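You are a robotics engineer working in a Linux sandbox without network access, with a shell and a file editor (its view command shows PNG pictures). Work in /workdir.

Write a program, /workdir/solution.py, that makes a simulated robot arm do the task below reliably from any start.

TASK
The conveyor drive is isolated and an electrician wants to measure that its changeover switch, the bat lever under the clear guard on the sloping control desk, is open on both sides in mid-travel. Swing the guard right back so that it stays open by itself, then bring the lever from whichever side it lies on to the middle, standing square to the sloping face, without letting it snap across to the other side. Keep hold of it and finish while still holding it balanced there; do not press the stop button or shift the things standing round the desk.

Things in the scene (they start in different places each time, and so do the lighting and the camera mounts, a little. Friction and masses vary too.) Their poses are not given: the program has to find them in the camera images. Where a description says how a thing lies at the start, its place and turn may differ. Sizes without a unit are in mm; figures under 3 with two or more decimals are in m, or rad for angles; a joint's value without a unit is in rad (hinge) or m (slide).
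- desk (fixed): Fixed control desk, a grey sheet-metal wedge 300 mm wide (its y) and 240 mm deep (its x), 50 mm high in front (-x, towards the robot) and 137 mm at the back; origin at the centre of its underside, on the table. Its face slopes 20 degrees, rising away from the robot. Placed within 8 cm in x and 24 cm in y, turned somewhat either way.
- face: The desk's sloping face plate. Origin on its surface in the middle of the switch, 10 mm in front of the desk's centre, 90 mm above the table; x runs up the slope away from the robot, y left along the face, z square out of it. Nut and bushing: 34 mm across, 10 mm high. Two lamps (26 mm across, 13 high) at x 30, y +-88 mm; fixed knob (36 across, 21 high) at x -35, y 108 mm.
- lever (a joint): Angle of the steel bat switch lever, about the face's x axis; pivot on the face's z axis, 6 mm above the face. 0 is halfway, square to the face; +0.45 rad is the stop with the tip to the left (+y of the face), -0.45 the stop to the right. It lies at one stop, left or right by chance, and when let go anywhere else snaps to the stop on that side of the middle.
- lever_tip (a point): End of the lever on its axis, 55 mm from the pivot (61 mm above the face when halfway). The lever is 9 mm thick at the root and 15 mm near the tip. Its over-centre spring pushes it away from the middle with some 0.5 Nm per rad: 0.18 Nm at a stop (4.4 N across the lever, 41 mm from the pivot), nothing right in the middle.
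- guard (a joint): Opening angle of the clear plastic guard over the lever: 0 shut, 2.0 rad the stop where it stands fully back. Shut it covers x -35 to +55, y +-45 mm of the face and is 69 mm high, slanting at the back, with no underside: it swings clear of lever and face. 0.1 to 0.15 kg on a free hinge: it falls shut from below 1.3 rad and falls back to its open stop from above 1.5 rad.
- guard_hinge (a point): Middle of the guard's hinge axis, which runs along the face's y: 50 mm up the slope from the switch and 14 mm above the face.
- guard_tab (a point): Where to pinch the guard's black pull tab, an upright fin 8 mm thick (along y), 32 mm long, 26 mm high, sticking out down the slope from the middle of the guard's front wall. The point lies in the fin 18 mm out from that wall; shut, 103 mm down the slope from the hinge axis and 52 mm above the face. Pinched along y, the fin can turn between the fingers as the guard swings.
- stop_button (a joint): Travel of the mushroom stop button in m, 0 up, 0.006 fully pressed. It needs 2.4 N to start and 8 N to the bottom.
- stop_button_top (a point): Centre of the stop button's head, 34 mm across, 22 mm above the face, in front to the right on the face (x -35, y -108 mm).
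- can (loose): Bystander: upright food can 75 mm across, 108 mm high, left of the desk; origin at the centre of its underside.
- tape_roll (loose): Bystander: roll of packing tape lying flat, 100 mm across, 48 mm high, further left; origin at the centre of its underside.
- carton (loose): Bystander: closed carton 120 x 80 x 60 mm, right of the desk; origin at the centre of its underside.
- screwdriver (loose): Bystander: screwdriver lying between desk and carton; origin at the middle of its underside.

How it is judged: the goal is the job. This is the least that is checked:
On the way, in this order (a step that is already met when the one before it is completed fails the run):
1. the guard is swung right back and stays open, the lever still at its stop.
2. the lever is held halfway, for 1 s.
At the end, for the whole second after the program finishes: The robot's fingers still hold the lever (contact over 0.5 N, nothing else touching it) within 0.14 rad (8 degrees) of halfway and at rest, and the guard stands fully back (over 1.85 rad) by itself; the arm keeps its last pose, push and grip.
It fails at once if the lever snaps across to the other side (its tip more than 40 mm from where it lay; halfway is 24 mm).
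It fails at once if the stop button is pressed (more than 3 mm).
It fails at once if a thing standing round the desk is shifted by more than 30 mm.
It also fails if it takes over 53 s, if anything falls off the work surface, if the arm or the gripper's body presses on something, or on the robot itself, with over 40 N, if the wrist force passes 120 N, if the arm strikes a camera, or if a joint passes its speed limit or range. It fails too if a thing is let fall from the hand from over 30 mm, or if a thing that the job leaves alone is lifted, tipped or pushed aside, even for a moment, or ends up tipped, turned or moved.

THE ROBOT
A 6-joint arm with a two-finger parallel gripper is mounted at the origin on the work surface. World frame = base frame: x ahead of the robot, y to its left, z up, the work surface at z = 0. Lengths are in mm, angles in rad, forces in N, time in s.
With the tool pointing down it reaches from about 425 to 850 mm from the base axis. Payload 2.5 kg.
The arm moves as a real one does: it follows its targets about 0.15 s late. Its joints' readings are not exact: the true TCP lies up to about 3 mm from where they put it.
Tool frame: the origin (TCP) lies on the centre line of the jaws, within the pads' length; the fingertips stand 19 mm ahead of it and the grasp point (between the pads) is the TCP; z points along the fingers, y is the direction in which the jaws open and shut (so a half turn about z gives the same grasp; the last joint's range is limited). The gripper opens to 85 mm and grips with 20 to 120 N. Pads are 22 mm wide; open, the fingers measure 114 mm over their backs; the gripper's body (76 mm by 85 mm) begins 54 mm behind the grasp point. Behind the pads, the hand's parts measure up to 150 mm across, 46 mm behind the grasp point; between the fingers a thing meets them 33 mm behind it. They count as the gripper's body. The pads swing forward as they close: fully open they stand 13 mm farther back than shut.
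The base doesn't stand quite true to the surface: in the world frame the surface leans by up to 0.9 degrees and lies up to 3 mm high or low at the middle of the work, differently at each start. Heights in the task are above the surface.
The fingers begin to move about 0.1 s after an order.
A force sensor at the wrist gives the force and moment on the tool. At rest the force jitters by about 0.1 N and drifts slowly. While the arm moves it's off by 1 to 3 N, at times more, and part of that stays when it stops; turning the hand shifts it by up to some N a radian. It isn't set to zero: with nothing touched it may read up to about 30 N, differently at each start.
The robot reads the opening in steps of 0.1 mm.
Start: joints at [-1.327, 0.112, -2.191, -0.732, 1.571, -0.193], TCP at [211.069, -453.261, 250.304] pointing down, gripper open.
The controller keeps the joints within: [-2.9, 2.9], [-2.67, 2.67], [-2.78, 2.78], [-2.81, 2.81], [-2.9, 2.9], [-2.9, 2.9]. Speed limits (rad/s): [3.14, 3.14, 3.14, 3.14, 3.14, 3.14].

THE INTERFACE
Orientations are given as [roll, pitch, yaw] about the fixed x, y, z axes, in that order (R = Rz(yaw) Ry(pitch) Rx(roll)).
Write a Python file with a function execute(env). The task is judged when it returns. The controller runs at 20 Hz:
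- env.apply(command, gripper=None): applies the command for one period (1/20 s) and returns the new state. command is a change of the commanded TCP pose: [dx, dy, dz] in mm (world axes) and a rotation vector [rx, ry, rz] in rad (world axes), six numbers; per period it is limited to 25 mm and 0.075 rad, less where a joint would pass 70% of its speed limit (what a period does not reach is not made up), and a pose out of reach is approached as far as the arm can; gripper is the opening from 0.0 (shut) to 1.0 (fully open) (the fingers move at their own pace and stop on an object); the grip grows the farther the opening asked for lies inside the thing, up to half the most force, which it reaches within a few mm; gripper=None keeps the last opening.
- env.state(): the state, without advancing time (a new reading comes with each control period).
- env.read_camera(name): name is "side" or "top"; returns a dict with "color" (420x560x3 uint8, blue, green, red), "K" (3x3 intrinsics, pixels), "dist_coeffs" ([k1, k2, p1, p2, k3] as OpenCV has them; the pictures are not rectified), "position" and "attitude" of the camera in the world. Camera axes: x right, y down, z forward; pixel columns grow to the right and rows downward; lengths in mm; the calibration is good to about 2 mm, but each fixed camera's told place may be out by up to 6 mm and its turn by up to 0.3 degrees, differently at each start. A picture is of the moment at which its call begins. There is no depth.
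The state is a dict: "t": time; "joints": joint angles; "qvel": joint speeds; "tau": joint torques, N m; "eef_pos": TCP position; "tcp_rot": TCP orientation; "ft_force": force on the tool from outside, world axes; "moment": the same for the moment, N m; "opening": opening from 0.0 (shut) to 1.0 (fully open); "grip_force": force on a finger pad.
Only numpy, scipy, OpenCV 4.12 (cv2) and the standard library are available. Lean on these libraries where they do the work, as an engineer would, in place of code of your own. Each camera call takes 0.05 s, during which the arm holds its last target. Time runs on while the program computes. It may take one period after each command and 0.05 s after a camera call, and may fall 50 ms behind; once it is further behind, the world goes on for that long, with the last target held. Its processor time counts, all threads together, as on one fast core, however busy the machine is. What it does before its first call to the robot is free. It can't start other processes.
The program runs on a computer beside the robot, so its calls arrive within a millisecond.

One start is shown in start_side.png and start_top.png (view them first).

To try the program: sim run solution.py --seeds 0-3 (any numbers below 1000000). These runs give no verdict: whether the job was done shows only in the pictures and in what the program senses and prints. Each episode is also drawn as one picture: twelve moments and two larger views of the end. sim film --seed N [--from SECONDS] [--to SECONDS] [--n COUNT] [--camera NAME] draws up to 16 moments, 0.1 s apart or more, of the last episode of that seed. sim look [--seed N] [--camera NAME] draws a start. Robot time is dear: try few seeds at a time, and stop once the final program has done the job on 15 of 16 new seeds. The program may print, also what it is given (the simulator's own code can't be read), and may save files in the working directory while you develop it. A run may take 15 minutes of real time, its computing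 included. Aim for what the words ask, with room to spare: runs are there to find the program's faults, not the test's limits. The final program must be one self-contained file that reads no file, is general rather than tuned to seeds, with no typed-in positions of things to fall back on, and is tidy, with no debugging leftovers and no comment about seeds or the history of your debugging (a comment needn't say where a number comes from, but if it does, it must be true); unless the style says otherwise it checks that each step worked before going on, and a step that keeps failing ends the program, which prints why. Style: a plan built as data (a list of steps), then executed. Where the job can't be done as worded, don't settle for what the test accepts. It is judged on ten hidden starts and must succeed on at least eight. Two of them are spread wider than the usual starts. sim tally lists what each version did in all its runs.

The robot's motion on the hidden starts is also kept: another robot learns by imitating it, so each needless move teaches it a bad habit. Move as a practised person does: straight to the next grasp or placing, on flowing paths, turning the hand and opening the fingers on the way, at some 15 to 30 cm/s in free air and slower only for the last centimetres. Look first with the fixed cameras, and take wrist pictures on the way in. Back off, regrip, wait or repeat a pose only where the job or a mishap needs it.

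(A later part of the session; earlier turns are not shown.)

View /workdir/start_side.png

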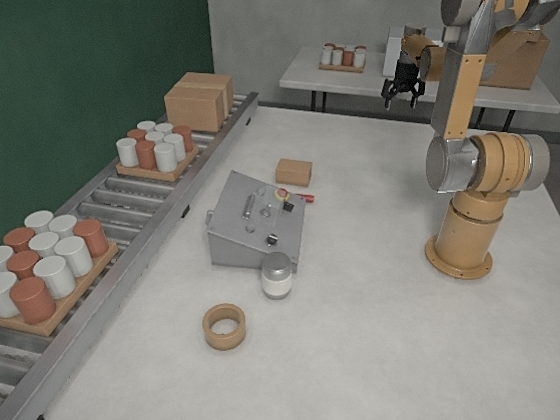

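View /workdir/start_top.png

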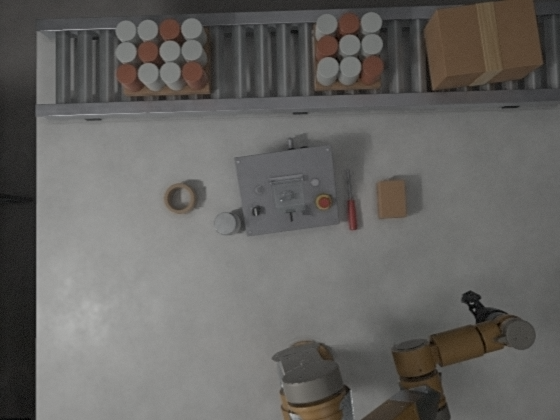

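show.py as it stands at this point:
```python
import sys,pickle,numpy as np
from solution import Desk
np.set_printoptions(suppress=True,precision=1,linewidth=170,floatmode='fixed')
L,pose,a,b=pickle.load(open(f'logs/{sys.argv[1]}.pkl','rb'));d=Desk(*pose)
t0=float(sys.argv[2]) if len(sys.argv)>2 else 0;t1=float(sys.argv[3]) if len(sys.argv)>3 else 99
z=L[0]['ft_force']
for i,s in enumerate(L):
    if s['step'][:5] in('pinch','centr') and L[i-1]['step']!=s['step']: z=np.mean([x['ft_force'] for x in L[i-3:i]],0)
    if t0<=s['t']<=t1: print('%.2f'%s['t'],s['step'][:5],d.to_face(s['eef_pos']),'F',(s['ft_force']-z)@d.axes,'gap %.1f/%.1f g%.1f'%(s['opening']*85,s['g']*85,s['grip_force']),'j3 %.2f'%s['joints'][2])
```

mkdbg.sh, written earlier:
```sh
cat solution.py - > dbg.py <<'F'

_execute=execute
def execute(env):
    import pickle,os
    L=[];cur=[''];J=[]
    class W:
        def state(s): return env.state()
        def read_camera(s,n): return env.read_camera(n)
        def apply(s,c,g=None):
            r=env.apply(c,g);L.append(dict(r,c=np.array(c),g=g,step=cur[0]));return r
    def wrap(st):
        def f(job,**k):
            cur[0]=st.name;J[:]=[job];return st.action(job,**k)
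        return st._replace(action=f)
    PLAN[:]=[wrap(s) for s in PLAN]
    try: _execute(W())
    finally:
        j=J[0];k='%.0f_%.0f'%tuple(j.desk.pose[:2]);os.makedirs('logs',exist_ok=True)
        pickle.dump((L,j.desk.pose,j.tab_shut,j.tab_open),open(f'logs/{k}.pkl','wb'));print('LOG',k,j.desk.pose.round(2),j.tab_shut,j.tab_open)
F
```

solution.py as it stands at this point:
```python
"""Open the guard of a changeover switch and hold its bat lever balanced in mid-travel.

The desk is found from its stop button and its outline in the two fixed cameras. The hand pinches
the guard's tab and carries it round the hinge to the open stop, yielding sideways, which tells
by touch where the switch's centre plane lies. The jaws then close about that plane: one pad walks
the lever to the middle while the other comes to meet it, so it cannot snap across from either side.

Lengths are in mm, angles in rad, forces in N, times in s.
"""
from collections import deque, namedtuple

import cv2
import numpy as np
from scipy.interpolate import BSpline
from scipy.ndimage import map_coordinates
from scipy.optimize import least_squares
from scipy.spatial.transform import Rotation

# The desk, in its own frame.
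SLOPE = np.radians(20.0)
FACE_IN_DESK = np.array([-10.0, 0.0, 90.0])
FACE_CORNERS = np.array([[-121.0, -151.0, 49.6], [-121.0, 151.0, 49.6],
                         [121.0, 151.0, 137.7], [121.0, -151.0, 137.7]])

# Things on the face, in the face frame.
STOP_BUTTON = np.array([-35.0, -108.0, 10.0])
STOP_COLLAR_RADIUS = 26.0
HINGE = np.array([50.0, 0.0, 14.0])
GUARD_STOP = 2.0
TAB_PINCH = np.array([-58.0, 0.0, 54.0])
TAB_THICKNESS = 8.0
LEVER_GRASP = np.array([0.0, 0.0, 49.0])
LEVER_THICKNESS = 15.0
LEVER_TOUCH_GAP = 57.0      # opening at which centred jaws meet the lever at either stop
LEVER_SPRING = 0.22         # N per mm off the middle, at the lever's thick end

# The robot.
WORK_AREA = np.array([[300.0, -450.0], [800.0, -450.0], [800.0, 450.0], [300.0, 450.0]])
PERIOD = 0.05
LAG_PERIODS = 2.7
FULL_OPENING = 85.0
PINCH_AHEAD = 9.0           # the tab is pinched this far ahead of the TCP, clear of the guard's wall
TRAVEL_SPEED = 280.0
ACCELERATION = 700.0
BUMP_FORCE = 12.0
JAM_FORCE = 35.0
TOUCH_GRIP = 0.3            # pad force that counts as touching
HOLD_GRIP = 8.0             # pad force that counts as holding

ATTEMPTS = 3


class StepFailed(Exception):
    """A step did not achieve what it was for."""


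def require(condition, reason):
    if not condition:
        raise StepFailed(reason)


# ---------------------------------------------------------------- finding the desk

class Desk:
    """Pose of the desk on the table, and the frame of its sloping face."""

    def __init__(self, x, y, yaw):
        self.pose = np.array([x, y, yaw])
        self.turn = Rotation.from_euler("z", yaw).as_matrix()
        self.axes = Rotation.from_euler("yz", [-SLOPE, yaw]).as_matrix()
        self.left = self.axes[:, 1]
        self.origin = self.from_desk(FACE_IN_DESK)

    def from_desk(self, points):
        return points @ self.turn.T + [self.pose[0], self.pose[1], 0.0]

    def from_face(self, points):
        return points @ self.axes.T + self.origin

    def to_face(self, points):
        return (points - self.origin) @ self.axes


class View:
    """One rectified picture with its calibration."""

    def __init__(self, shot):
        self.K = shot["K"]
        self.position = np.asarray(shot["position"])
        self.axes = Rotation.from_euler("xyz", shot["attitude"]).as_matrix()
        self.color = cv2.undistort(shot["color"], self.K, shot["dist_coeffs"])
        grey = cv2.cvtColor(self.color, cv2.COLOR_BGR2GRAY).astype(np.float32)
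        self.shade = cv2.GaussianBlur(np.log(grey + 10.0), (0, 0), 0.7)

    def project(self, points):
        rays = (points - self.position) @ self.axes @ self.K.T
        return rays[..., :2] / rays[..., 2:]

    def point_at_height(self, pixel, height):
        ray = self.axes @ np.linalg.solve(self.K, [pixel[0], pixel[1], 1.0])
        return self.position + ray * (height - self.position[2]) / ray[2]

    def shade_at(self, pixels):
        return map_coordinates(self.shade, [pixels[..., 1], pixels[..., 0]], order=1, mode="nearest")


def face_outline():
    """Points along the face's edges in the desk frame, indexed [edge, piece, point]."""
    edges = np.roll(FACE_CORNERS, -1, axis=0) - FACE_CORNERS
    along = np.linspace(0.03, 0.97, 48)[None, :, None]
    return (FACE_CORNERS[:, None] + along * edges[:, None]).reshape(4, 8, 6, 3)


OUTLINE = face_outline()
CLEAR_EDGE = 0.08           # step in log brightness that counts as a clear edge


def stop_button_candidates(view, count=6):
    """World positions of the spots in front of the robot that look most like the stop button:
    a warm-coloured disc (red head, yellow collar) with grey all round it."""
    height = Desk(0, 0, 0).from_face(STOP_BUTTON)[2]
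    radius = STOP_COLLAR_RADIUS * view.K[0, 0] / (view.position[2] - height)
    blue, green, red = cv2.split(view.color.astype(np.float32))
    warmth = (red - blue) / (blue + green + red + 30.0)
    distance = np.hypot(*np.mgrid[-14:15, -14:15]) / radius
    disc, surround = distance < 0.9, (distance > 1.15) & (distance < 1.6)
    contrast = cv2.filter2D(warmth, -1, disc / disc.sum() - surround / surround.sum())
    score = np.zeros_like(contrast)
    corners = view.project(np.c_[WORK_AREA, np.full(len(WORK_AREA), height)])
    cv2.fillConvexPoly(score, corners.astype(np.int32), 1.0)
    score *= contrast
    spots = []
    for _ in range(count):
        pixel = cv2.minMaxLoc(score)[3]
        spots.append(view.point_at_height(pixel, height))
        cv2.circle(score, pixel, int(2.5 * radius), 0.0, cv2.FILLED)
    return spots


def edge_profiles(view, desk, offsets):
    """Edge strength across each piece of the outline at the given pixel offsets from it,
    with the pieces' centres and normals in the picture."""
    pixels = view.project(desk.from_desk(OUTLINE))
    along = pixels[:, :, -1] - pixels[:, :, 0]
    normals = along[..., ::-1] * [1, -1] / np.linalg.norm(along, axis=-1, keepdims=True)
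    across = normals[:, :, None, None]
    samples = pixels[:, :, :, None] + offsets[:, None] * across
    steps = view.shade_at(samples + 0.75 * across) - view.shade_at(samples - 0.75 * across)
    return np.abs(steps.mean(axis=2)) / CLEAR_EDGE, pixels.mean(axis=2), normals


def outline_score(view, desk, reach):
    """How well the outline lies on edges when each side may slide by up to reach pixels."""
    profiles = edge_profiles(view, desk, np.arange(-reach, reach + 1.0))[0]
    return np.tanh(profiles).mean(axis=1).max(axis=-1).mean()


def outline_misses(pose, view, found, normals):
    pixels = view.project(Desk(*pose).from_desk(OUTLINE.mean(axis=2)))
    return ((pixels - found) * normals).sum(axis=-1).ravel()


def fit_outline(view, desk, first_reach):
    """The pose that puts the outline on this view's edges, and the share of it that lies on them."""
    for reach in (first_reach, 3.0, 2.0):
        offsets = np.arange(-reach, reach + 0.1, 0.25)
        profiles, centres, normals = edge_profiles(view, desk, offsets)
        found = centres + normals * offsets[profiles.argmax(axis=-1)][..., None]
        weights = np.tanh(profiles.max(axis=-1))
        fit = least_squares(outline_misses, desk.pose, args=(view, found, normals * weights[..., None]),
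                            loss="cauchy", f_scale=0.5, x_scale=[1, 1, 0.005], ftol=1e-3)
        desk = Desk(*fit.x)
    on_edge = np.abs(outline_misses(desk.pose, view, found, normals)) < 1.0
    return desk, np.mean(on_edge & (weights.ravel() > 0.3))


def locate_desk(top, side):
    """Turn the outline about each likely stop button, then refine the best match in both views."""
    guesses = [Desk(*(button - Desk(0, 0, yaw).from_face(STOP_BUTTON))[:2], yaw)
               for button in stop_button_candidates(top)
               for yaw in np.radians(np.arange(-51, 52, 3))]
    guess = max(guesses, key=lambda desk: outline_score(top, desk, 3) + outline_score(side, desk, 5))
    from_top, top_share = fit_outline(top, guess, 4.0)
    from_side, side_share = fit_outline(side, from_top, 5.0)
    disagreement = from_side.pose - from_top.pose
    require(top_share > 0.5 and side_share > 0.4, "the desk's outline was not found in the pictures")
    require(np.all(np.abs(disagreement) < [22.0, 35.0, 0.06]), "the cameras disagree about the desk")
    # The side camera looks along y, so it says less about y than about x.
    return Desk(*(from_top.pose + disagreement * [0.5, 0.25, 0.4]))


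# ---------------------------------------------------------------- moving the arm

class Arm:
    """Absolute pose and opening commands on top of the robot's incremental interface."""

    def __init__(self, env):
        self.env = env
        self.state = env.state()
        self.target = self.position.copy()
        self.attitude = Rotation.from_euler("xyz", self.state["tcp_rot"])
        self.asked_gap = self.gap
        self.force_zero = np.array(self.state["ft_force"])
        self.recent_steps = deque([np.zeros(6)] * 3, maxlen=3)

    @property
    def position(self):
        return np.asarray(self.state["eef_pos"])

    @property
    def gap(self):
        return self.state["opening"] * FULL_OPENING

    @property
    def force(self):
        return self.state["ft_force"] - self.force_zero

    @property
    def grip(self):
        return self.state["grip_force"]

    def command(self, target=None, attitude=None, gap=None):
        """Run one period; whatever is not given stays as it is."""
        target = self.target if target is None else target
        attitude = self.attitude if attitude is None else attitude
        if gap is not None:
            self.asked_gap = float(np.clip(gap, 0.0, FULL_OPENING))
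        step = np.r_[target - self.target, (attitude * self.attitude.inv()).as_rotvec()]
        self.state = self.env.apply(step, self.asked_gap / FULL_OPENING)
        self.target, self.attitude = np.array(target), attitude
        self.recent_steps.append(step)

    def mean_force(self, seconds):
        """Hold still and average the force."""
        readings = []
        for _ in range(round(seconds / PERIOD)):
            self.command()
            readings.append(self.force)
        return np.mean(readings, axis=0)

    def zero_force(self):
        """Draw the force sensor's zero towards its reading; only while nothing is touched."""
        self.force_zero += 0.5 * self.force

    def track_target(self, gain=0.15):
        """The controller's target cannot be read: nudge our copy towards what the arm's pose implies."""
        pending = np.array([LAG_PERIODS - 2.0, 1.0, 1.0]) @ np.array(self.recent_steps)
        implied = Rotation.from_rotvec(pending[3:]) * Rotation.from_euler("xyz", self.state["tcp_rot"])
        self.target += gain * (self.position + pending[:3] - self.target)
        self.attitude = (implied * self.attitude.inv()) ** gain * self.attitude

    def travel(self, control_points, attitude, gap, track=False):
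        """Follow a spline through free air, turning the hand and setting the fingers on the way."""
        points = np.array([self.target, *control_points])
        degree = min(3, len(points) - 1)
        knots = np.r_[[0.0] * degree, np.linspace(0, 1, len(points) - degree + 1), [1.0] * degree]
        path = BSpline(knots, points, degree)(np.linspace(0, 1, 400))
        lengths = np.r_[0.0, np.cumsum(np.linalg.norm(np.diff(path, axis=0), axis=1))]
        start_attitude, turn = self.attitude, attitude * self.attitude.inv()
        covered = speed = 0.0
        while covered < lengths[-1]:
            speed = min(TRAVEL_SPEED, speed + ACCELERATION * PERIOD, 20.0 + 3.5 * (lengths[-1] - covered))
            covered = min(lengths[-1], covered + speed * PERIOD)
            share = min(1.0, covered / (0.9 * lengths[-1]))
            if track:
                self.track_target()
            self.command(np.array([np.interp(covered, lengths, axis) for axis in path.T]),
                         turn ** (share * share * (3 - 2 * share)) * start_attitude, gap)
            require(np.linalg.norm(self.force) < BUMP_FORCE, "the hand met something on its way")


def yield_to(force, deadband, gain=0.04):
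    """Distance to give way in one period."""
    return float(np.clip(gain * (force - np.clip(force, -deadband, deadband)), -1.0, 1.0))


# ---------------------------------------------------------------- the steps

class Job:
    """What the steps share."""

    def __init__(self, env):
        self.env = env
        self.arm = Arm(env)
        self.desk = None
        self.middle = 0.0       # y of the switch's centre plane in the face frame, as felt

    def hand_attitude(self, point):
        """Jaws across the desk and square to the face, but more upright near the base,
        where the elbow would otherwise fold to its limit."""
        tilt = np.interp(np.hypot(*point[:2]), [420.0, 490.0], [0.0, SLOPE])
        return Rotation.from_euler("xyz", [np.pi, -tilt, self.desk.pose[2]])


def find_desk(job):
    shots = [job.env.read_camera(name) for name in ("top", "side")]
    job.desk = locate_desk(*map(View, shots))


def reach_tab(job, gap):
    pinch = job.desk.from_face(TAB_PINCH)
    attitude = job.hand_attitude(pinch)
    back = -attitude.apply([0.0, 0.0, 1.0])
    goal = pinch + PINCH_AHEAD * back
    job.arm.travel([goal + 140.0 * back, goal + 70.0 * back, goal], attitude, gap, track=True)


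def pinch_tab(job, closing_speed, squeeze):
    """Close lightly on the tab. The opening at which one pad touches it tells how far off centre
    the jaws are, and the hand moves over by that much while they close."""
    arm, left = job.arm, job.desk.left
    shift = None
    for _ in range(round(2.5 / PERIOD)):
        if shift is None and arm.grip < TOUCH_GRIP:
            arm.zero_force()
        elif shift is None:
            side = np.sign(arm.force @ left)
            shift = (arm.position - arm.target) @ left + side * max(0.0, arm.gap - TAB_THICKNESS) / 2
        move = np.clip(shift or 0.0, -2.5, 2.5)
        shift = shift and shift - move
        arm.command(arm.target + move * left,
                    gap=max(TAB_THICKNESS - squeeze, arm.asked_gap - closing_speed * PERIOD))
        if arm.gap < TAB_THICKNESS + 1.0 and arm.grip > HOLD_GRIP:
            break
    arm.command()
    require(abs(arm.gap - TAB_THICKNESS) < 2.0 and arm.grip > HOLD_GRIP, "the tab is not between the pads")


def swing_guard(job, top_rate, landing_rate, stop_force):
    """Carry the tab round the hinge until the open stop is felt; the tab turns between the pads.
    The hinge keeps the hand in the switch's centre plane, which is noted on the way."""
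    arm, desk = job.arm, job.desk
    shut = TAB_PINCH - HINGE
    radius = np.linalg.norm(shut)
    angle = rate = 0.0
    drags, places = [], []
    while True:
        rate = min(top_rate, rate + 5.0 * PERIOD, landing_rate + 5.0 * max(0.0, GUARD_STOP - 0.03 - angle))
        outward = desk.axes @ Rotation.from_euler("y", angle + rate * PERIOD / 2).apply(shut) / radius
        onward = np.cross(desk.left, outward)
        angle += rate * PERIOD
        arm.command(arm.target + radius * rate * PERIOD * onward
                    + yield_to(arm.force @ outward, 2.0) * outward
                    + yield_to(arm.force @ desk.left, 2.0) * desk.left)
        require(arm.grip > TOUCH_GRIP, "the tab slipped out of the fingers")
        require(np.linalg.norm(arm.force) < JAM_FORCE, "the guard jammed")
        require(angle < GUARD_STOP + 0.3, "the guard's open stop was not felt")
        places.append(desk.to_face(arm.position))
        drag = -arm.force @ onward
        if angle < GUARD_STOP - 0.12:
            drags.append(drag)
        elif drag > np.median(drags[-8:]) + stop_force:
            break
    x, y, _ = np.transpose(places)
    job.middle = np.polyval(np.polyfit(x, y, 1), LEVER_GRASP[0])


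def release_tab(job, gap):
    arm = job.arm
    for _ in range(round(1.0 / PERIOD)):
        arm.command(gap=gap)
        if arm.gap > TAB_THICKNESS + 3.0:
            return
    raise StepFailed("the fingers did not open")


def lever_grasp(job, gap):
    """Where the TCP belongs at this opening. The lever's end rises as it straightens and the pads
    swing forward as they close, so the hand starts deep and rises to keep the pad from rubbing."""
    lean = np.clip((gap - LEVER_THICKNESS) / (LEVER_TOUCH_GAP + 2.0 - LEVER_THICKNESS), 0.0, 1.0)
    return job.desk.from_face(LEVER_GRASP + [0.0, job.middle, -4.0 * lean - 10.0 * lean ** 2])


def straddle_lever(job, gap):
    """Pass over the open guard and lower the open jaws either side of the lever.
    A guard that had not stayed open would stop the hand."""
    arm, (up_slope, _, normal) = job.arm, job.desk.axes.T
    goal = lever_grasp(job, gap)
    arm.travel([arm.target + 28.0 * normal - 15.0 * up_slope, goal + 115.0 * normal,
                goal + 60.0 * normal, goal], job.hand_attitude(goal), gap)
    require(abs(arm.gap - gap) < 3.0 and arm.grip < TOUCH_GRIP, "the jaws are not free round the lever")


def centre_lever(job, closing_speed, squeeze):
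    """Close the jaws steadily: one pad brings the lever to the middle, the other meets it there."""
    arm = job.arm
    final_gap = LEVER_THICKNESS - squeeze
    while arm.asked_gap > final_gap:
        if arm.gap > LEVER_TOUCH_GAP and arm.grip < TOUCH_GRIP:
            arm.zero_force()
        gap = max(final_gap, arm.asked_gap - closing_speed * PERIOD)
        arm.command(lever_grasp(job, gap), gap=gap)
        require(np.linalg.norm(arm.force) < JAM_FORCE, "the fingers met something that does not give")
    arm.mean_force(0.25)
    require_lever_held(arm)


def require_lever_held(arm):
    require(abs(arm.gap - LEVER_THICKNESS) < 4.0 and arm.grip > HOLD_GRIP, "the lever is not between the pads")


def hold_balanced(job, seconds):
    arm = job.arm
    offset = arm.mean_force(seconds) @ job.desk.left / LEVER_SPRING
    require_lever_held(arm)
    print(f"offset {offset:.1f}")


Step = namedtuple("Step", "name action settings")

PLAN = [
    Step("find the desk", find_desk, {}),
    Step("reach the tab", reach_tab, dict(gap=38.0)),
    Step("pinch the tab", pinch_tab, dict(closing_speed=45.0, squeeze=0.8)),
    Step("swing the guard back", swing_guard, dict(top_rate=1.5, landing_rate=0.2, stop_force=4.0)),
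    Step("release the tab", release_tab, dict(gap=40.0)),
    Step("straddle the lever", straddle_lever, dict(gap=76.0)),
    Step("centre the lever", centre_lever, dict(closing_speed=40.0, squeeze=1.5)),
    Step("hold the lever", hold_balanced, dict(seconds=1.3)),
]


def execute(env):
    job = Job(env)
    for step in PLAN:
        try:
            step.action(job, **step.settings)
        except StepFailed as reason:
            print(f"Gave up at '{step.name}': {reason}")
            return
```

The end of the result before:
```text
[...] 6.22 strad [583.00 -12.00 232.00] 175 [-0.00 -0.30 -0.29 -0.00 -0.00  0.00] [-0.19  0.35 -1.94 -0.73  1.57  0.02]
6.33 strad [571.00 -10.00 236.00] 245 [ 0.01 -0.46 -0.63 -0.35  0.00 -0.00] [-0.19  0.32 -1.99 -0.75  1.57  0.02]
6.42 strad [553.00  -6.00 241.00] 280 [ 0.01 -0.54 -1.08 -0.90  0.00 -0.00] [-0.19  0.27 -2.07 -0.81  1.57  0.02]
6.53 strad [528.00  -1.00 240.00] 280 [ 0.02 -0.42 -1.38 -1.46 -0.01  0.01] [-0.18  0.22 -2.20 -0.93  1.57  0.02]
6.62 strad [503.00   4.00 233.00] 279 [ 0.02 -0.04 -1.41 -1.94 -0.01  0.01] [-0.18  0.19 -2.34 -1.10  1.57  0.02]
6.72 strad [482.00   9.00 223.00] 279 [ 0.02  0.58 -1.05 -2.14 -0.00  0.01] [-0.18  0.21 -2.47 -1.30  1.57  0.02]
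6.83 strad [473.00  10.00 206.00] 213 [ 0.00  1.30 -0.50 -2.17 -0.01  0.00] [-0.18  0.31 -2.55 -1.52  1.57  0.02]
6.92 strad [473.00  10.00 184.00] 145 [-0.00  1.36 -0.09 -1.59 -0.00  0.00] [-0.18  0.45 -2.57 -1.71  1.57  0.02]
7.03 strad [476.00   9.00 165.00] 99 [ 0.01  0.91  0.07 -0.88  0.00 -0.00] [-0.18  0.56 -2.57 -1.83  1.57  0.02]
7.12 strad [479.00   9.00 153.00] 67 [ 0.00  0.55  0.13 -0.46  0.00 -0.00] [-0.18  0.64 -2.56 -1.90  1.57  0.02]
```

```bash
cd /workdir; python3 - <<'E'
s=open('solution.py').read()
def rep(a,b,new):
    global s
    i=s.index(a);j=s.index(b,i) if b else len(s);s=s[:i]+new+s[j:]
def sub(a,b):
    global s
    assert a in s,a
    s=s.replace(a,b)
sub('''LEVER_TOUCH_GAP = 57.0      # opening at which centred jaws meet the lever at either stop
LEVER_SPRING = 0.22         # N per mm off the middle, at the lever's thick end
''','''LEVER_TOUCH_GAP = 56.0      # opening at which centred jaws meet the lever at either stop
''')
sub("TRAVEL_SPEED = 280.0\n","BRISK_JOINT_SPEED = 1.4     # above this the hand eases off, as the controller cuts faster steps short\n")
rep('    def mean_force','def yield_to','''    def wait(self, seconds):
        for _ in range(round(seconds / PERIOD)):
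            self.command()

    def zero_force(self):
        """Draw the force sensor's zero towards its reading; only while nothing is touched."""
        self.force_zero += 0.5 * self.force

    def track_target(self, gain=0.15):
        """The controller's target cannot be read, so draw our copy of it towards what the arm's
        lagging pose implies; only while nothing is touched."""
        pending = np.array([LAG_PERIODS - 2.0, 1.0, 1.0]) @ np.array(self.recent_steps)
        implied = Rotation.from_rotvec(pending[3:]) * Rotation.from_euler("xyz", self.state["tcp_rot"])
        self.target += gain * (self.position + pending[:3] - self.target)
        self.attitude = (implied * self.attitude.inv()) ** gain * self.attitude

    def travel(self, control_points, attitude, gap, top_speed, guarded=True):
        """Follow a spline through free air, turning the hand and setting the fingers on the way."""
        points = np.array([self.target, *control_points])
        degree = min(3, len(points) - 1)
        knots = np.r_[[0.0] * degree, np.linspace(0, 1, len(points) - degree + 1), [1.0] * degree]
        path = BSpline(knots, points, degree)(np.linspace(0, 1, 400))
        lengths = np.r_[0.0, np.cumsum(np.linalg.norm(np.diff(path, axis=0), axis=1))]
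        start_attitude, turn = self.attitude, attitude * self.attitude.inv()
        covered = speed = 0.0
        while covered < lengths[-1]:
            ease = BRISK_JOINT_SPEED / max(BRISK_JOINT_SPEED, np.abs(self.state["qvel"]).max())
            speed = min(ease * top_speed, speed + ACCELERATION * PERIOD, 20.0 + 3.5 * (lengths[-1] - covered))
            covered = min(lengths[-1], covered + speed * PERIOD)
            share = min(1.0, covered / (0.9 * lengths[-1]))
            self.track_target()
            self.command(np.array([np.interp(covered, lengths, axis) for axis in path.T]),
                         turn ** (share * share * (3 - 2 * share)) * start_attitude, gap)
            require(not guarded or np.linalg.norm(self.force) < BUMP_FORCE, "the hand met something on its way")


''')
rep('class Job:',None,'''class Job:
    """What the steps share."""

    def __init__(self, env):
        self.env = env
        self.arm = Arm(env)
        self.desk = None
        self.middle_by_hinge = None     # y of the switch's centre plane in the face frame, as felt
        self.middle_by_lever = None

    def hand_attitude(self, point):
        """Jaws across the desk and square to the face, but more upright near the base,
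        where the elbow would otherwise fold to its limit."""
        tilt = np.interp(np.hypot(*point[:2]), [420.0, 490.0], [0.0, SLOPE])
        return Rotation.from_euler("xyz", [np.pi, -tilt, self.desk.pose[2]])

    def middle_of_touched(self, gap_if_centred):
        """Face y about which the thing that one pad has just touched is centred."""
        side = np.sign(self.arm.force @ self.desk.left)
        return self.desk.to_face(self.arm.position)[1] + side * (self.arm.gap - gap_if_centred) / 2

    def holds(self, thickness):
        return abs(self.arm.gap - thickness) < 0.25 * thickness and self.arm.grip > HOLD_GRIP


def find_desk(job):
    shots = [job.env.read_camera(name) for name in ("top", "side")]
    job.desk = locate_desk(*map(View, shots))


def reach_tab(job, gap, speed):
    pinch = job.desk.from_face(TAB_PINCH)
    attitude = job.hand_attitude(pinch)
    back = attitude.apply([0.0, 0.0, -1.0])
    goal = pinch + PINCH_AHEAD * back
    height = np.clip((job.arm.target - goal) @ back, 70.0, 140.0)
    job.arm.travel([goal + (70.0 + height) / 1.5 * back, goal + 70.0 * back, goal], attitude, gap, speed)


def pinch_tab(job, closing_speed, final_gap):
    """Close lightly on the tab. The opening at which one pad touches it tells how far off centre
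    the jaws are, and the hand moves over by that much while they close."""
    arm, desk = job.arm, job.desk
    middle = None
    for _ in range(round(2.0 / PERIOD)):
        if middle is None and arm.grip < TOUCH_GRIP:
            arm.zero_force()
            arm.track_target()
        elif middle is None:
            middle = job.middle_of_touched(TAB_THICKNESS)
        shift = 0.0 if middle is None else np.clip(middle - desk.to_face(arm.target)[1], -2.5, 2.5)
        arm.command(arm.target + shift * desk.left, gap=max(final_gap, arm.asked_gap - closing_speed * PERIOD))
        if middle is not None and job.holds(TAB_THICKNESS):
            return
    raise StepFailed("the tab is not between the pads")


def swing_guard(job, top_rate, landing_rate, landing_gap, stop_force):
    """Carry the tab round the hinge, letting it turn between the pads, and set the guard on its open
    stop with a loosened grip. The hinge keeps the hand in the switch's centre plane, which is noted."""
    arm, desk = job.arm, job.desk
    shut = TAB_PINCH - HINGE
    radius = np.linalg.norm(shut)
    carrying_gap = arm.asked_gap
    angle = rate = 0.0
    drags, places = [], []
    while angle < GUARD_STOP + 0.15:
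        rate = min(top_rate, rate + 5.0 * PERIOD, landing_rate + 5.0 * max(0.0, GUARD_STOP - angle))
        outward = desk.axes @ Rotation.from_euler("y", angle + rate * PERIOD / 2).apply(shut) / radius
        onward = np.cross(desk.left, outward)
        angle += rate * PERIOD
        arm.command(arm.target + radius * rate * PERIOD * onward
                    + yield_to(arm.force @ outward) * outward + yield_to(arm.force @ desk.left) * desk.left,
                    gap=np.interp(angle, [GUARD_BALANCE, GUARD_STOP - 0.2], [carrying_gap, landing_gap]))
        require(np.linalg.norm(arm.force) < JAM_FORCE, "the guard jammed")
        landing = angle > GUARD_STOP - 0.08
        if arm.grip < TOUCH_GRIP:
            require(landing, "the tab slipped out of the fingers")
            break
        places.append(desk.to_face(arm.position))
        drag = -arm.force @ onward
        if not landing:
            drags.append(drag)
        elif drag > np.median(drags[-6:]) + stop_force:
            break
    x, y, _ = np.transpose(places)
    job.middle_by_hinge = np.polyval(np.polyfit(x, y, 1), LEVER_GRASP[0])


def release_tab(job, gap):
    arm = job.arm
    for _ in range(round(1.0 / PERIOD)):
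        arm.command(gap=gap)
        if arm.gap > TAB_THICKNESS + 3.0:
            return
    raise StepFailed("the fingers did not open")


def lever_grasp(job, gap):
    """Where the TCP belongs at this opening. The lever's end rises as it straightens and the pads
    swing forward as they close, so the hand starts deep and rises to keep the pad from rubbing."""
    lean = np.interp(gap, [LEVER_THICKNESS + 4.0, LEVER_TOUCH_GAP + 3.0], [0.0, 1.0])
    return job.desk.from_face(LEVER_GRASP + [0.0, job.middle_by_hinge, -3.0 * lean - 9.5 * lean ** 2])


def straddle_lever(job, gap, speed):
    """Pass over the open guard and lower the open jaws either side of the lever.
    A guard that had not stayed open would stop the hand."""
    arm, normal = job.arm, job.desk.axes[:, 2]
    goal = lever_grasp(job, gap)
    over_lever = goal + 110.0 * normal
    arm.travel([arm.target + 0.15 * (over_lever - arm.target) + 20.0 * normal, over_lever,
                goal + 60.0 * normal, goal], job.hand_attitude(goal), gap, speed)
    require(abs(arm.gap - gap) < 3.0 and arm.grip < TOUCH_GRIP, "the jaws are not free round the lever")


def centre_lever(job, closing_speed, final_gap):
    """Close the jaws steadily: one pad brings the lever to the middle, the other meets it there."""
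    arm = job.arm
    job.middle_by_lever = None
    while arm.asked_gap > final_gap:
        if job.middle_by_lever is None and arm.grip < TOUCH_GRIP:
            arm.zero_force()
            arm.track_target()
        elif job.middle_by_lever is None:
            job.middle_by_lever = job.middle_of_touched(LEVER_TOUCH_GAP)
        gap = max(final_gap, arm.asked_gap - closing_speed * PERIOD)
        arm.command(lever_grasp(job, gap), gap=gap)
        require(np.linalg.norm(arm.force) < JAM_FORCE, "the fingers met something that does not give")
    arm.wait(0.2)
    require(job.middle_by_lever is not None and job.holds(LEVER_THICKNESS), "the lever is not between the pads")


def hold_lever(job, seconds, tolerance):
    """Keep still, and check the hand's place against where the lever's stop was felt."""
    job.arm.wait(seconds)
    require(job.holds(LEVER_THICKNESS), "the lever slipped out of the fingers")
    offset = job.desk.to_face(job.arm.position)[1] - job.middle_by_lever
    require(abs(offset) < tolerance, f"the lever is held {offset:.1f} mm off the middle")
    print(f"The guard is open and the lever is held {abs(offset):.1f} mm from the middle.")


def back_off(job, gap, correction):
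    """After a mishap: open up, draw back along the fingers and move the desk's supposed place
    away from the robot by the correction."""
    arm, desk = job.arm, job.desk
    arm.command(arm.position, gap=max(gap, arm.asked_gap))
    arm.wait(0.3)
    arm.travel([arm.target + arm.attitude.apply([0.0, 0.0, -70.0])], arm.attitude, None, 150.0, guarded=False)
    job.desk = Desk(*desk.pose[:2] + correction * desk.turn[:2, 0], desk.pose[2])


# ---------------------------------------------------------------- the plan

# A failed step is retried from resume_at, once for each entry of corrections (see back_off).
Step = namedtuple("Step", "name action settings resume_at corrections", defaults=(None, ()))

TAB_GAP, LEVER_GAP = 38.0, 76.0

PLAN = [
    Step("find the desk", find_desk, {},
         "find the desk", (None, None)),
    Step("reach the tab", reach_tab, dict(gap=TAB_GAP, speed=280.0),
         "reach the tab", (-6.0, -6.0)),
    Step("pinch the tab", pinch_tab, dict(closing_speed=45.0, final_gap=7.2),
         "reach the tab", (8.0, 8.0)),
    Step("swing the guard back", swing_guard, dict(top_rate=1.5, landing_rate=0.2, landing_gap=7.7, stop_force=3.0),
         "reach the tab", (5.0, -10.0)),
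    Step("release the tab", release_tab, dict(gap=LEVER_GAP)),
    Step("straddle the lever", straddle_lever, dict(gap=LEVER_GAP, speed=210.0),
         "reach the tab", (0.0,)),
    Step("centre the lever", centre_lever, dict(closing_speed=40.0, final_gap=13.2),
         "straddle the lever", (9.0, -18.0)),
    Step("hold the lever", hold_lever, dict(seconds=1.3, tolerance=3.0)),
]


def execute(env):
    job = Job(env)
    names = [step.name for step in PLAN]
    corrections_left = {step.name: list(step.corrections) for step in PLAN}
    index = 0
    while index < len(PLAN):
        step = PLAN[index]
        try:
            step.action(job, **step.settings)
            index += 1
        except StepFailed as reason:
            if not corrections_left[step.name]:
                print(f"Gave up at '{step.name}': {reason}.")
                return
            print(f"Trying again after '{step.name}': {reason}.")
            index = names.index(step.resume_at)
            correction = corrections_left[step.name].pop(0)
            if correction is not None:
                back_off(job, PLAN[index].settings["gap"], correction)
''')
sub("\nATTEMPTS = 3\n","")
sub("GUARD_STOP = 2.0\n","GUARD_BALANCE = 1.5         # beyond this the guard falls open\nGUARD_STOP = 2.0\n")
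sub("def yield_to(force, deadband, gain=0.04)","def yield_to(force, deadband=2.0, gain=0.04)")
sub("HOLD_GRIP = 8.0 ","HOLD_GRIP = 10.0").__class__
sub('''    height = np.clip((job.arm.target - goal) @ back, 70.0, 140.0)
    job.arm.travel([goal + (70.0 + height) / 1.5 * back, goal + 70.0 * back, goal], attitude, gap, speed)''','''    lead_in = min(70.0, np.linalg.norm(job.arm.target - goal) / 3) * back
    job.arm.travel([goal + 2 * lead_in, goal + lead_in, goal], attitude, gap, speed)''')
open('solution.py','w').write(s)
E
sed -i 's/j.middle,0/j.middle_by_hinge,j.middle_by_lever/g' mkdbg.sh
cat > summ.py <<'E'
import re,sys,pickle,numpy as np
from solution import Desk
np.set_printoptions(suppress=True,precision=1,linewidth=190,floatmode='fixed')
t=open('r.log').read()
for blk in re.split(r'(?m)^(?=seed \d+: )',t)[1:]:
    print(' | '.join(l.strip().replace('peaks (forces smoothed over 0.04 s; joint_speed as a share of its limit): ','') for l in blk.splitlines() if not re.search('LOG|drawn|printed|runs?$',l)))
    m=re.search(r'LOG (\S+)',blk)
    if not m: continue
    L,pose,a,b=pickle.load(open(f'logs/{m[1]}.pkl','rb'));d=Desk(*pose)
    S=lambda n:[s for s in L if s['step'].startswith(n)]
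    z=S('pinch')[3]['ft_force'];pk=lambda n:max(np.linalg.norm(s['ft_force']-z) for s in S(n))
    try:
        sw=S('swing');p0=d.to_face(sw[0]['eef_pos']);q=d.to_face(sw[-1]['eef_pos'])-p0+[-108,0,40]
        ang=np.arctan2(q[2],-q[0])-np.arctan2(40,108)
        z2=S('centre')[5]['ft_force']
        print('   ',m[1],'yaw %.0f'%np.degrees(pose[2]),'tab',p0,'ang %.2f r %.0f'%(ang,np.hypot(q[0],q[2])),'pk',np.array([pk(n) for n in('reach','pinch','swing','release','strad','centre')]),'mid %.1f %.1f'%(a,b),'end',d.to_face(L[-1]['eef_pos']),'F',(L[-1]['ft_force']-z2)@d.axes,'gap %.1f g%.0f'%(L[-1]['opening']*85,L[-1]['grip_force']),'j3 %.2f'%min(s['joints'][2] for s in L))
    except Exception as e: print('    incomplete',m[1],e)
E
sh mkdbg.sh; sim run dbg.py --seeds 2-4 > r.log; python3 summ.py; python3 show.py 500_-1 4.8 9.6; grep drawn r.log
```

```text
seed 2: ran (11.88 s, 0.08 s of it while the program computed) | {'wrist_N': 42.74, 'joint_speed': 0.55} | The guard is open and the lever is held 0.1 mm from the middle.
    519_-0 yaw -27 tab [-56.5  -4.0  61.6] ang 2.04 r 109 pk [ 2.5  9.6 23.5 49.1  2.2  3.6] mid -4.4 -4.3 end [-0.6 -4.4 48.6] F [1.6 1.1 0.6] gap 13.8 g27 j3 -2.65
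seed 3: ran (11.82 s, 0.07 s of it while the program computed) | {'wrist_N': 26.13, 'joint_speed': 0.6} | The guard is open and the lever is held 0.3 mm from the middle.
    500_-1 yaw -11 tab [-55.1   5.0  61.4] ang 2.05 r 112 pk [ 2.8 11.0 16.3 29.0  2.2  4.0] mid 4.9 4.8 end [-0.9  5.2 48.5] F [-0.6  1.9  0.0] gap 13.8 g26 j3 -2.62
seed 4: ran (11.97 s, 0.07 s of it while the program computed) | {'wrist_N': 38.77, 'joint_speed': 0.6} | The guard is open and the lever is held 0.5 mm from the middle.
    510_9 yaw -8 tab [-57.1   0.5  60.6] ang 2.04 r 116 pk [ 3.3  2.4 25.4 42.2  2.5  3.8] mid 1.1 1.6 end [-0.7  1.1 48.5] F [-0.1 -1.1 -0.5] gap 13.8 g27 j3 -2.61
4.83 swing [ 72.0   4.7 131.5] F [-3.5 -1.0  1.2] gap 7.6/7.4 g20.8 j3 -2.16
4.88 swing [ 80.5   4.8 129.6] F [-2.9 -0.3  1.5] gap 7.6/7.5 g20.8 j3 -2.14
4.92 swing [ 88.8   4.8 127.1] F [-2.4 -1.3  1.2] gap 7.6/7.6 g20.8 j3 -2.11
4.97 swing [ 97.0   4.8 124.0] F [-2.7 -1.2  2.7] gap 7.6/7.7 g20.6 j3 -2.08
5.03 swing [104.8   4.9 120.3] F [-0.7 -0.9  1.6] gap 7.8/7.7 g16.6 j3 -2.05
5.08 swing [111.9   4.9 116.3] F [ 0.7 -1.1  2.1] gap 7.8/7.7 g14.5 j3 -2.03
5.12 swing [117.7   4.9 112.5] F [ 0.6 -0.5  2.5] gap 7.8/7.7 g14.4 j3 -2.01
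5.17 swing [122.3   4.9 109.1] F [ 0.6 -0.6  2.9] gap 7.8/7.7 g14.4 j3 -1.99
5.22 swing [125.8   5.0 106.3] F [ 0.5 -1.3  2.8] gap 7.8/7.7 g14.3 j3 -1.98
5.28 swing [128.3   5.0 104.2] F [-0.3 -0.1  1.6] gap 7.8/7.7 g14.2 j3 -1.97
5.33 swing [130.2   5.0 102.5] F [-0.7 -0.4  1.2] gap 7.8/7.7 g14.1 j3 -1.96
5.38 swing [131.6   5.0 101.2] F [-1.7 -0.3  0.4] gap 7.8/7.7 g14.0 j3 -1.96
5.42 swing [132.7   5.0 100.2] F [-2.8 -0.4 -0.2] gap 7.8/7.7 g13.9 j3 -1.95
5.47 swing [133.6   5.0  99.3] F [-3.7 -0.6 -1.3] gap 7.8/7.7 g13.7 j3 -1.95
5.53 swing [134.5   5.1  98.5] F [-4.2 -0.8 -1.8] gap 7.8/7.7 g13.6 j3 -1.94
5.58 swing [135.4   5.1  97.7] F [-4.3 -0.9 -2.0] gap 7.8/7.7 g13.5 j3 -1.94
5.62 swing [136.1   5.1  96.9] F [-11.7  -1.3  11.6] gap 7.8/7.7 g14.7 j3 -1.94
5.67 relea [136.5   5.2  96.6] F [-20.5  -3.3  20.6] gap 7.8/76.0 g15.7 j3 -1.94
5.72 relea [137.2   5.1  96.0] F [-18.8  -2.1  20.4] gap 7.8/76.0 g15.2 j3 -1.93
5.78 relea [139.8   5.2  95.9] F [ 1.8  0.1 -0.2] gap 13.7/76.0 g0.0 j3 -1.93
5.83 strad [141.0   5.0  96.5] F [ 0.2 -0.2  0.4] gap 21.0/76.0 g0.0 j3 -1.93
5.88 strad [141.0   5.2  96.4] F [-0.7  0.4  0.3] gap 28.5/76.0 g0.0 j3 -1.93
5.92 strad [140.4   5.1  96.4] F [ 0.1  0.4 -0.6] gap 35.9/76.0 g0.0 j3 -1.93
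5.97 strad [138.5   4.9  97.7] F [ 0.5  0.2 -0.7] gap 43.4/76.0 g0.0 j3 -1.94
6.03 strad [135.3   5.1 100.5] F [-0.1 -0.2 -0.6] gap 50.7/76.0 g0.0 j3 -1.95
6.08 strad [131.1   4.9 104.4] F [ 0.7 -0.6 -0.4] gap 58.1/76.0 g0.0 j3 -1.97
6.12 strad [125.7   4.9 109.1] F [ 1.1 -1.2 -0.7] gap 65.3/76.0 g0.0 j3 -2.00
6.17 strad [118.6   4.8 114.0] F [ 0.4 -1.4  0.4] gap 72.3/76.0 g0.0 j3 -2.03
6.22 strad [110.3   4.7 118.5] F [-0.8 -0.3  0.3] gap 75.8/76.0 g0.0 j3 -2.07
6.28 strad [101.0   4.7 122.3] F [-0.3  0.9  0.1] gap 75.9/76.0 g0.0 j3 -2.12
6.33 strad [ 91.2   4.8 125.3] F [-0.8 -0.1  0.5] gap 75.9/76.0 g0.0 j3 -2.17
6.38 strad [ 81.1   5.0 127.7] F [-0.6  0.5 -0.5] gap 75.9/76.0 g0.0 j3 -2.23
6.42 strad [ 70.7   5.1 129.4] F [ 0.2  0.0 -0.7] gap 75.9/76.0 g0.0 j3 -2.28
6.47 strad [ 60.3   5.2 130.3] F [ 0.2 -0.6  0.6] gap 75.9/76.0 g0.0 j3 -2.34
6.53 strad [ 49.8   5.3 130.5] F [-1.6 -0.4 -0.2] gap 75.9/76.0 g0.0 j3 -2.39
6.58 strad [ 39.9   5.3 130.1] F [-0.7  0.0  1.7] gap 75.9/76.0 g0.0 j3 -2.44
6.62 strad [ 30.6   5.4 128.1] F [-0.1  1.3  1.7] gap 75.9/76.0 g0.0 j3 -2.49
6.67 strad [ 22.0   5.4 123.9] F [-1.4  1.3  0.7] gap 75.9/76.0 g0.0 j3 -2.54
6.72 strad [ 15.2   5.3 118.4] F [-0.8  0.8  0.1] gap 75.9/76.0 g0.0 j3 -2.57
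6.78 strad [ 10.3   5.1 111.8] F [-0.3  1.1  0.2] gap 75.9/76.0 g0.0 j3 -2.59
6.83 strad [  6.8   5.0 104.7] F [-1.1 -0.1 -0.1] gap 75.9/76.0 g0.0 j3 -2.61
6.88 strad [ 4.4  4.9 97.0] F [-1.2 -0.2  0.0] gap 75.9/76.0 g0.0 j3 -2.62
6.92 strad [ 2.8  4.9 88.8] F [-0.1  0.1  0.5] gap 75.9/76.0 g0.0 j3 -2.62
6.97 strad [ 1.0  4.8 80.1] F [-0.1  0.5 -0.1] gap 75.9/76.0 g0.0 j3 -2.62
7.03 strad [-0.8  4.8 71.6] F [ 0.3 -0.6 -1.3] gap 75.9/76.0 g0.0 j3 -2.61
7.08 strad [-1.5  4.8 64.3] F [ 0.0 -0.5 -0.3] gap 75.9/76.0 g0.0 j3 -2.60
7.12 strad [-1.8  4.9 58.4] F [-0.1  0.3 -1.6] gap 75.9/76.0 g0.0 j3 -2.60
7.17 strad [-1.7  5.0 53.5] F [-0.9 -0.4 -0.5] gap 75.9/76.0 g0.0 j3 -2.59
7.22 strad [-1.4  5.0 49.5] F [ 0.0  0.2 -0.6] gap 75.9/76.0 g0.0 j3 -2.58
7.28 strad [-1.1  5.1 46.2] F [-0.5 -0.1 -0.4] gap 75.9/76.0 g0.0 j3 -2.57
7.33 strad [-0.9  5.0 43.5] F [-0.1 -0.6  0.0] gap 75.9/76.0 g0.0 j3 -2.57
7.38 strad [-1.1  4.9 41.2] F [-0.4 -0.1  0.1] gap 75.9/76.0 g0.0 j3 -2.56
7.42 strad [-1.5  4.9 39.2] F [-0.4  0.3 -0.1] gap 75.9/76.0 g0.0 j3 -2.56
7.47 centr [-1.8  4.9 37.5] F [ 0.3  0.4 -0.1] gap 75.9/74.0 g0.0 j3 -2.56
7.53 centr [-2.1  4.9 36.4] F [ 0.2  0.0 -0.6] gap 75.9/72.0 g0.0 j3 -2.56
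7.58 centr [-2.2  4.9 35.9] F [-0.0  0.1 -0.2] gap 74.1/70.0 g0.0 j3 -2.56
7.62 centr [-2.1  4.9 35.8] F [ 0.0  0.1 -0.2] gap 72.1/68.0 g0.0 j3 -2.56
7.67 centr [-1.8  4.9 35.9] F [ 0.1 -0.1  0.3] gap 70.0/66.0 g0.0 j3 -2.56
7.72 centr [-1.7  4.9 35.8] F [ 0.1 -0.1  0.2] gap 68.1/64.0 g0.0 j3 -2.56
7.78 centr [-1.8  4.9 35.6] F [ 0.1 -0.5  0.2] gap 66.1/62.0 g0.0 j3 -2.56
7.83 centr [-2.1  4.9 35.2] F [-0.1 -0.2 -0.0] gap 64.1/60.0 g0.0 j3 -2.55
7.88 centr [-2.1  5.0 35.2] F [ 0.2 -0.1  0.2] gap 62.1/58.0 g0.0 j3 -2.55
7.92 centr [-2.0  5.0 35.3] F [-0.0 -0.1  0.1] gap 60.0/56.0 g0.0 j3 -2.55
7.97 centr [-1.7  5.0 35.7] F [-0.4  0.2 -0.2] gap 58.1/54.0 g0.0 j3 -2.55
8.03 centr [-1.1  4.9 36.6] F [-0.5 -0.7 -0.3] gap 56.1/52.0 g0.4 j3 -2.55
8.07 centr [-1.0  4.2 37.4] F [-0.3 -3.1 -2.4] gap 54.1/50.0 g1.2 j3 -2.56
8.12 centr [-0.9  4.4 38.6] F [-1.0 -2.4 -1.8] gap 52.2/48.0 g1.3 j3 -2.56
8.18 centr [-0.8  4.4 39.7] F [-1.1 -2.4 -2.5] gap 50.1/46.0 g1.2 j3 -2.56
8.22 centr [-0.8  4.3 40.6] F [-1.3 -2.4 -2.1] gap 48.1/44.0 g1.2 j3 -2.56
8.28 centr [-0.7  4.4 41.6] F [-1.5 -2.2 -1.6] gap 46.1/42.0 g1.1 j3 -2.56
8.32 centr [-0.6  4.4 42.5] F [-1.0 -2.9 -1.5] gap 44.1/40.0 g1.2 j3 -2.56
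8.38 centr [-0.6  4.5 43.3] F [-1.1 -3.1 -0.9] gap 42.0/38.0 g1.2 j3 -2.57
8.43 centr [-0.6  4.5 44.0] F [-1.1 -3.5 -0.7] gap 40.1/36.0 g1.2 j3 -2.57
8.47 centr [-0.6  4.6 44.7] F [-1.2 -3.2  0.1] gap 38.1/34.0 g1.3 j3 -2.57
8.53 centr [-0.6  4.7 45.4] F [-1.3 -3.2  0.5] gap 36.1/32.0 g1.4 j3 -2.57
8.57 centr [-0.6  4.8 45.9] F [-1.1 -3.1  1.0] gap 34.2/30.0 g1.4 j3 -2.57
8.62 centr [-0.5  4.9 46.5] F [-1.1 -2.8  1.4] gap 32.1/28.0 g1.3 j3 -2.57
8.68 centr [-0.5  5.1 46.9] F [-0.7 -2.3  1.3] gap 30.1/26.0 g1.1 j3 -2.57
8.72 centr [-0.5  5.2 47.3] F [-0.3 -2.0  0.8] gap 28.1/24.0 g1.0 j3 -2.57
8.78 centr [-0.5  5.3 47.6] F [-0.2 -1.4  0.9] gap 26.1/22.0 g0.8 j3 -2.57
8.82 centr [-0.6  5.4 47.9] F [-0.1 -1.3  0.6] gap 24.0/20.0 g0.6 j3 -2.57
8.88 centr [-0.6  5.5 48.2] F [ 0.3 -1.1  0.3] gap 22.1/18.0 g0.4 j3 -2.57
8.93 centr [-0.7  5.5 48.3] F [ 0.5 -0.7 -0.0] gap 20.1/16.0 g0.3 j3 -2.57
8.97 centr [-0.8  5.6 48.4] F [ 0.4 -0.3 -0.1] gap 18.1/14.0 g0.1 j3 -2.58
9.03 centr [-0.9  5.6 48.4] F [ 0.2  0.0 -0.3] gap 16.0/13.2 g0.0 j3 -2.58
9.07 centr [-0.9  5.6 48.5] F [-0.0  0.1  0.1] gap 14.3/13.2 g11.1 j3 -2.58
9.12 centr [-0.9  5.6 48.5] F [-0.1 -0.2  0.5] gap 13.8/13.2 g25.4 j3 -2.58
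9.18 centr [-1.0  5.6 48.5] F [-0.1 -0.1  0.7] gap 13.8/13.2 g25.5 j3 -2.58
9.22 centr [-0.9  5.6 48.5] F [-0.1  0.1  0.5] gap 13.8/13.2 g25.5 j3 -2.58
9.28 hold  [-0.9  5.5 48.5] F [-0.2  0.1  0.4] gap 13.8/13.2 g25.5 j3 -2.58
9.32 hold  [-1.0  5.5 48.5] F [-0.1  0.2  0.5] gap 13.8/13.2 g25.5 j3 -2.58
9.38 hold  [-1.0  5.5 48.5] F [-0.1  0.4  0.4] gap 13.8/13.2 g25.5 j3 -2.58
9.43 hold  [-0.9  5.5 48.5] F [-0.1  0.4  0.4] gap 13.8/13.2 g25.5 j3 -2.58
9.47 hold  [-1.0  5.5 48.5] F [-0.0  0.4  0.2] gap 13.8/13.2 g25.5 j3 -2.58
9.53 hold  [-1.0  5.5 48.5] F [-0.0  0.5  0.1] gap 13.8/13.2 g25.5 j3 -2.58
9.57 hold  [-1.0  5.5 48.5] F [-0.0  0.7  0.2] gap 13.8/13.2 g25.5 j3 -2.58
seed 2 drawn, picture: /workdir/pics/film_28_2.png
seed 3 drawn, picture: /workdir/pics/film_28_3.png
seed 4 drawn, picture: /workdir/pics/film_28_4.png
```

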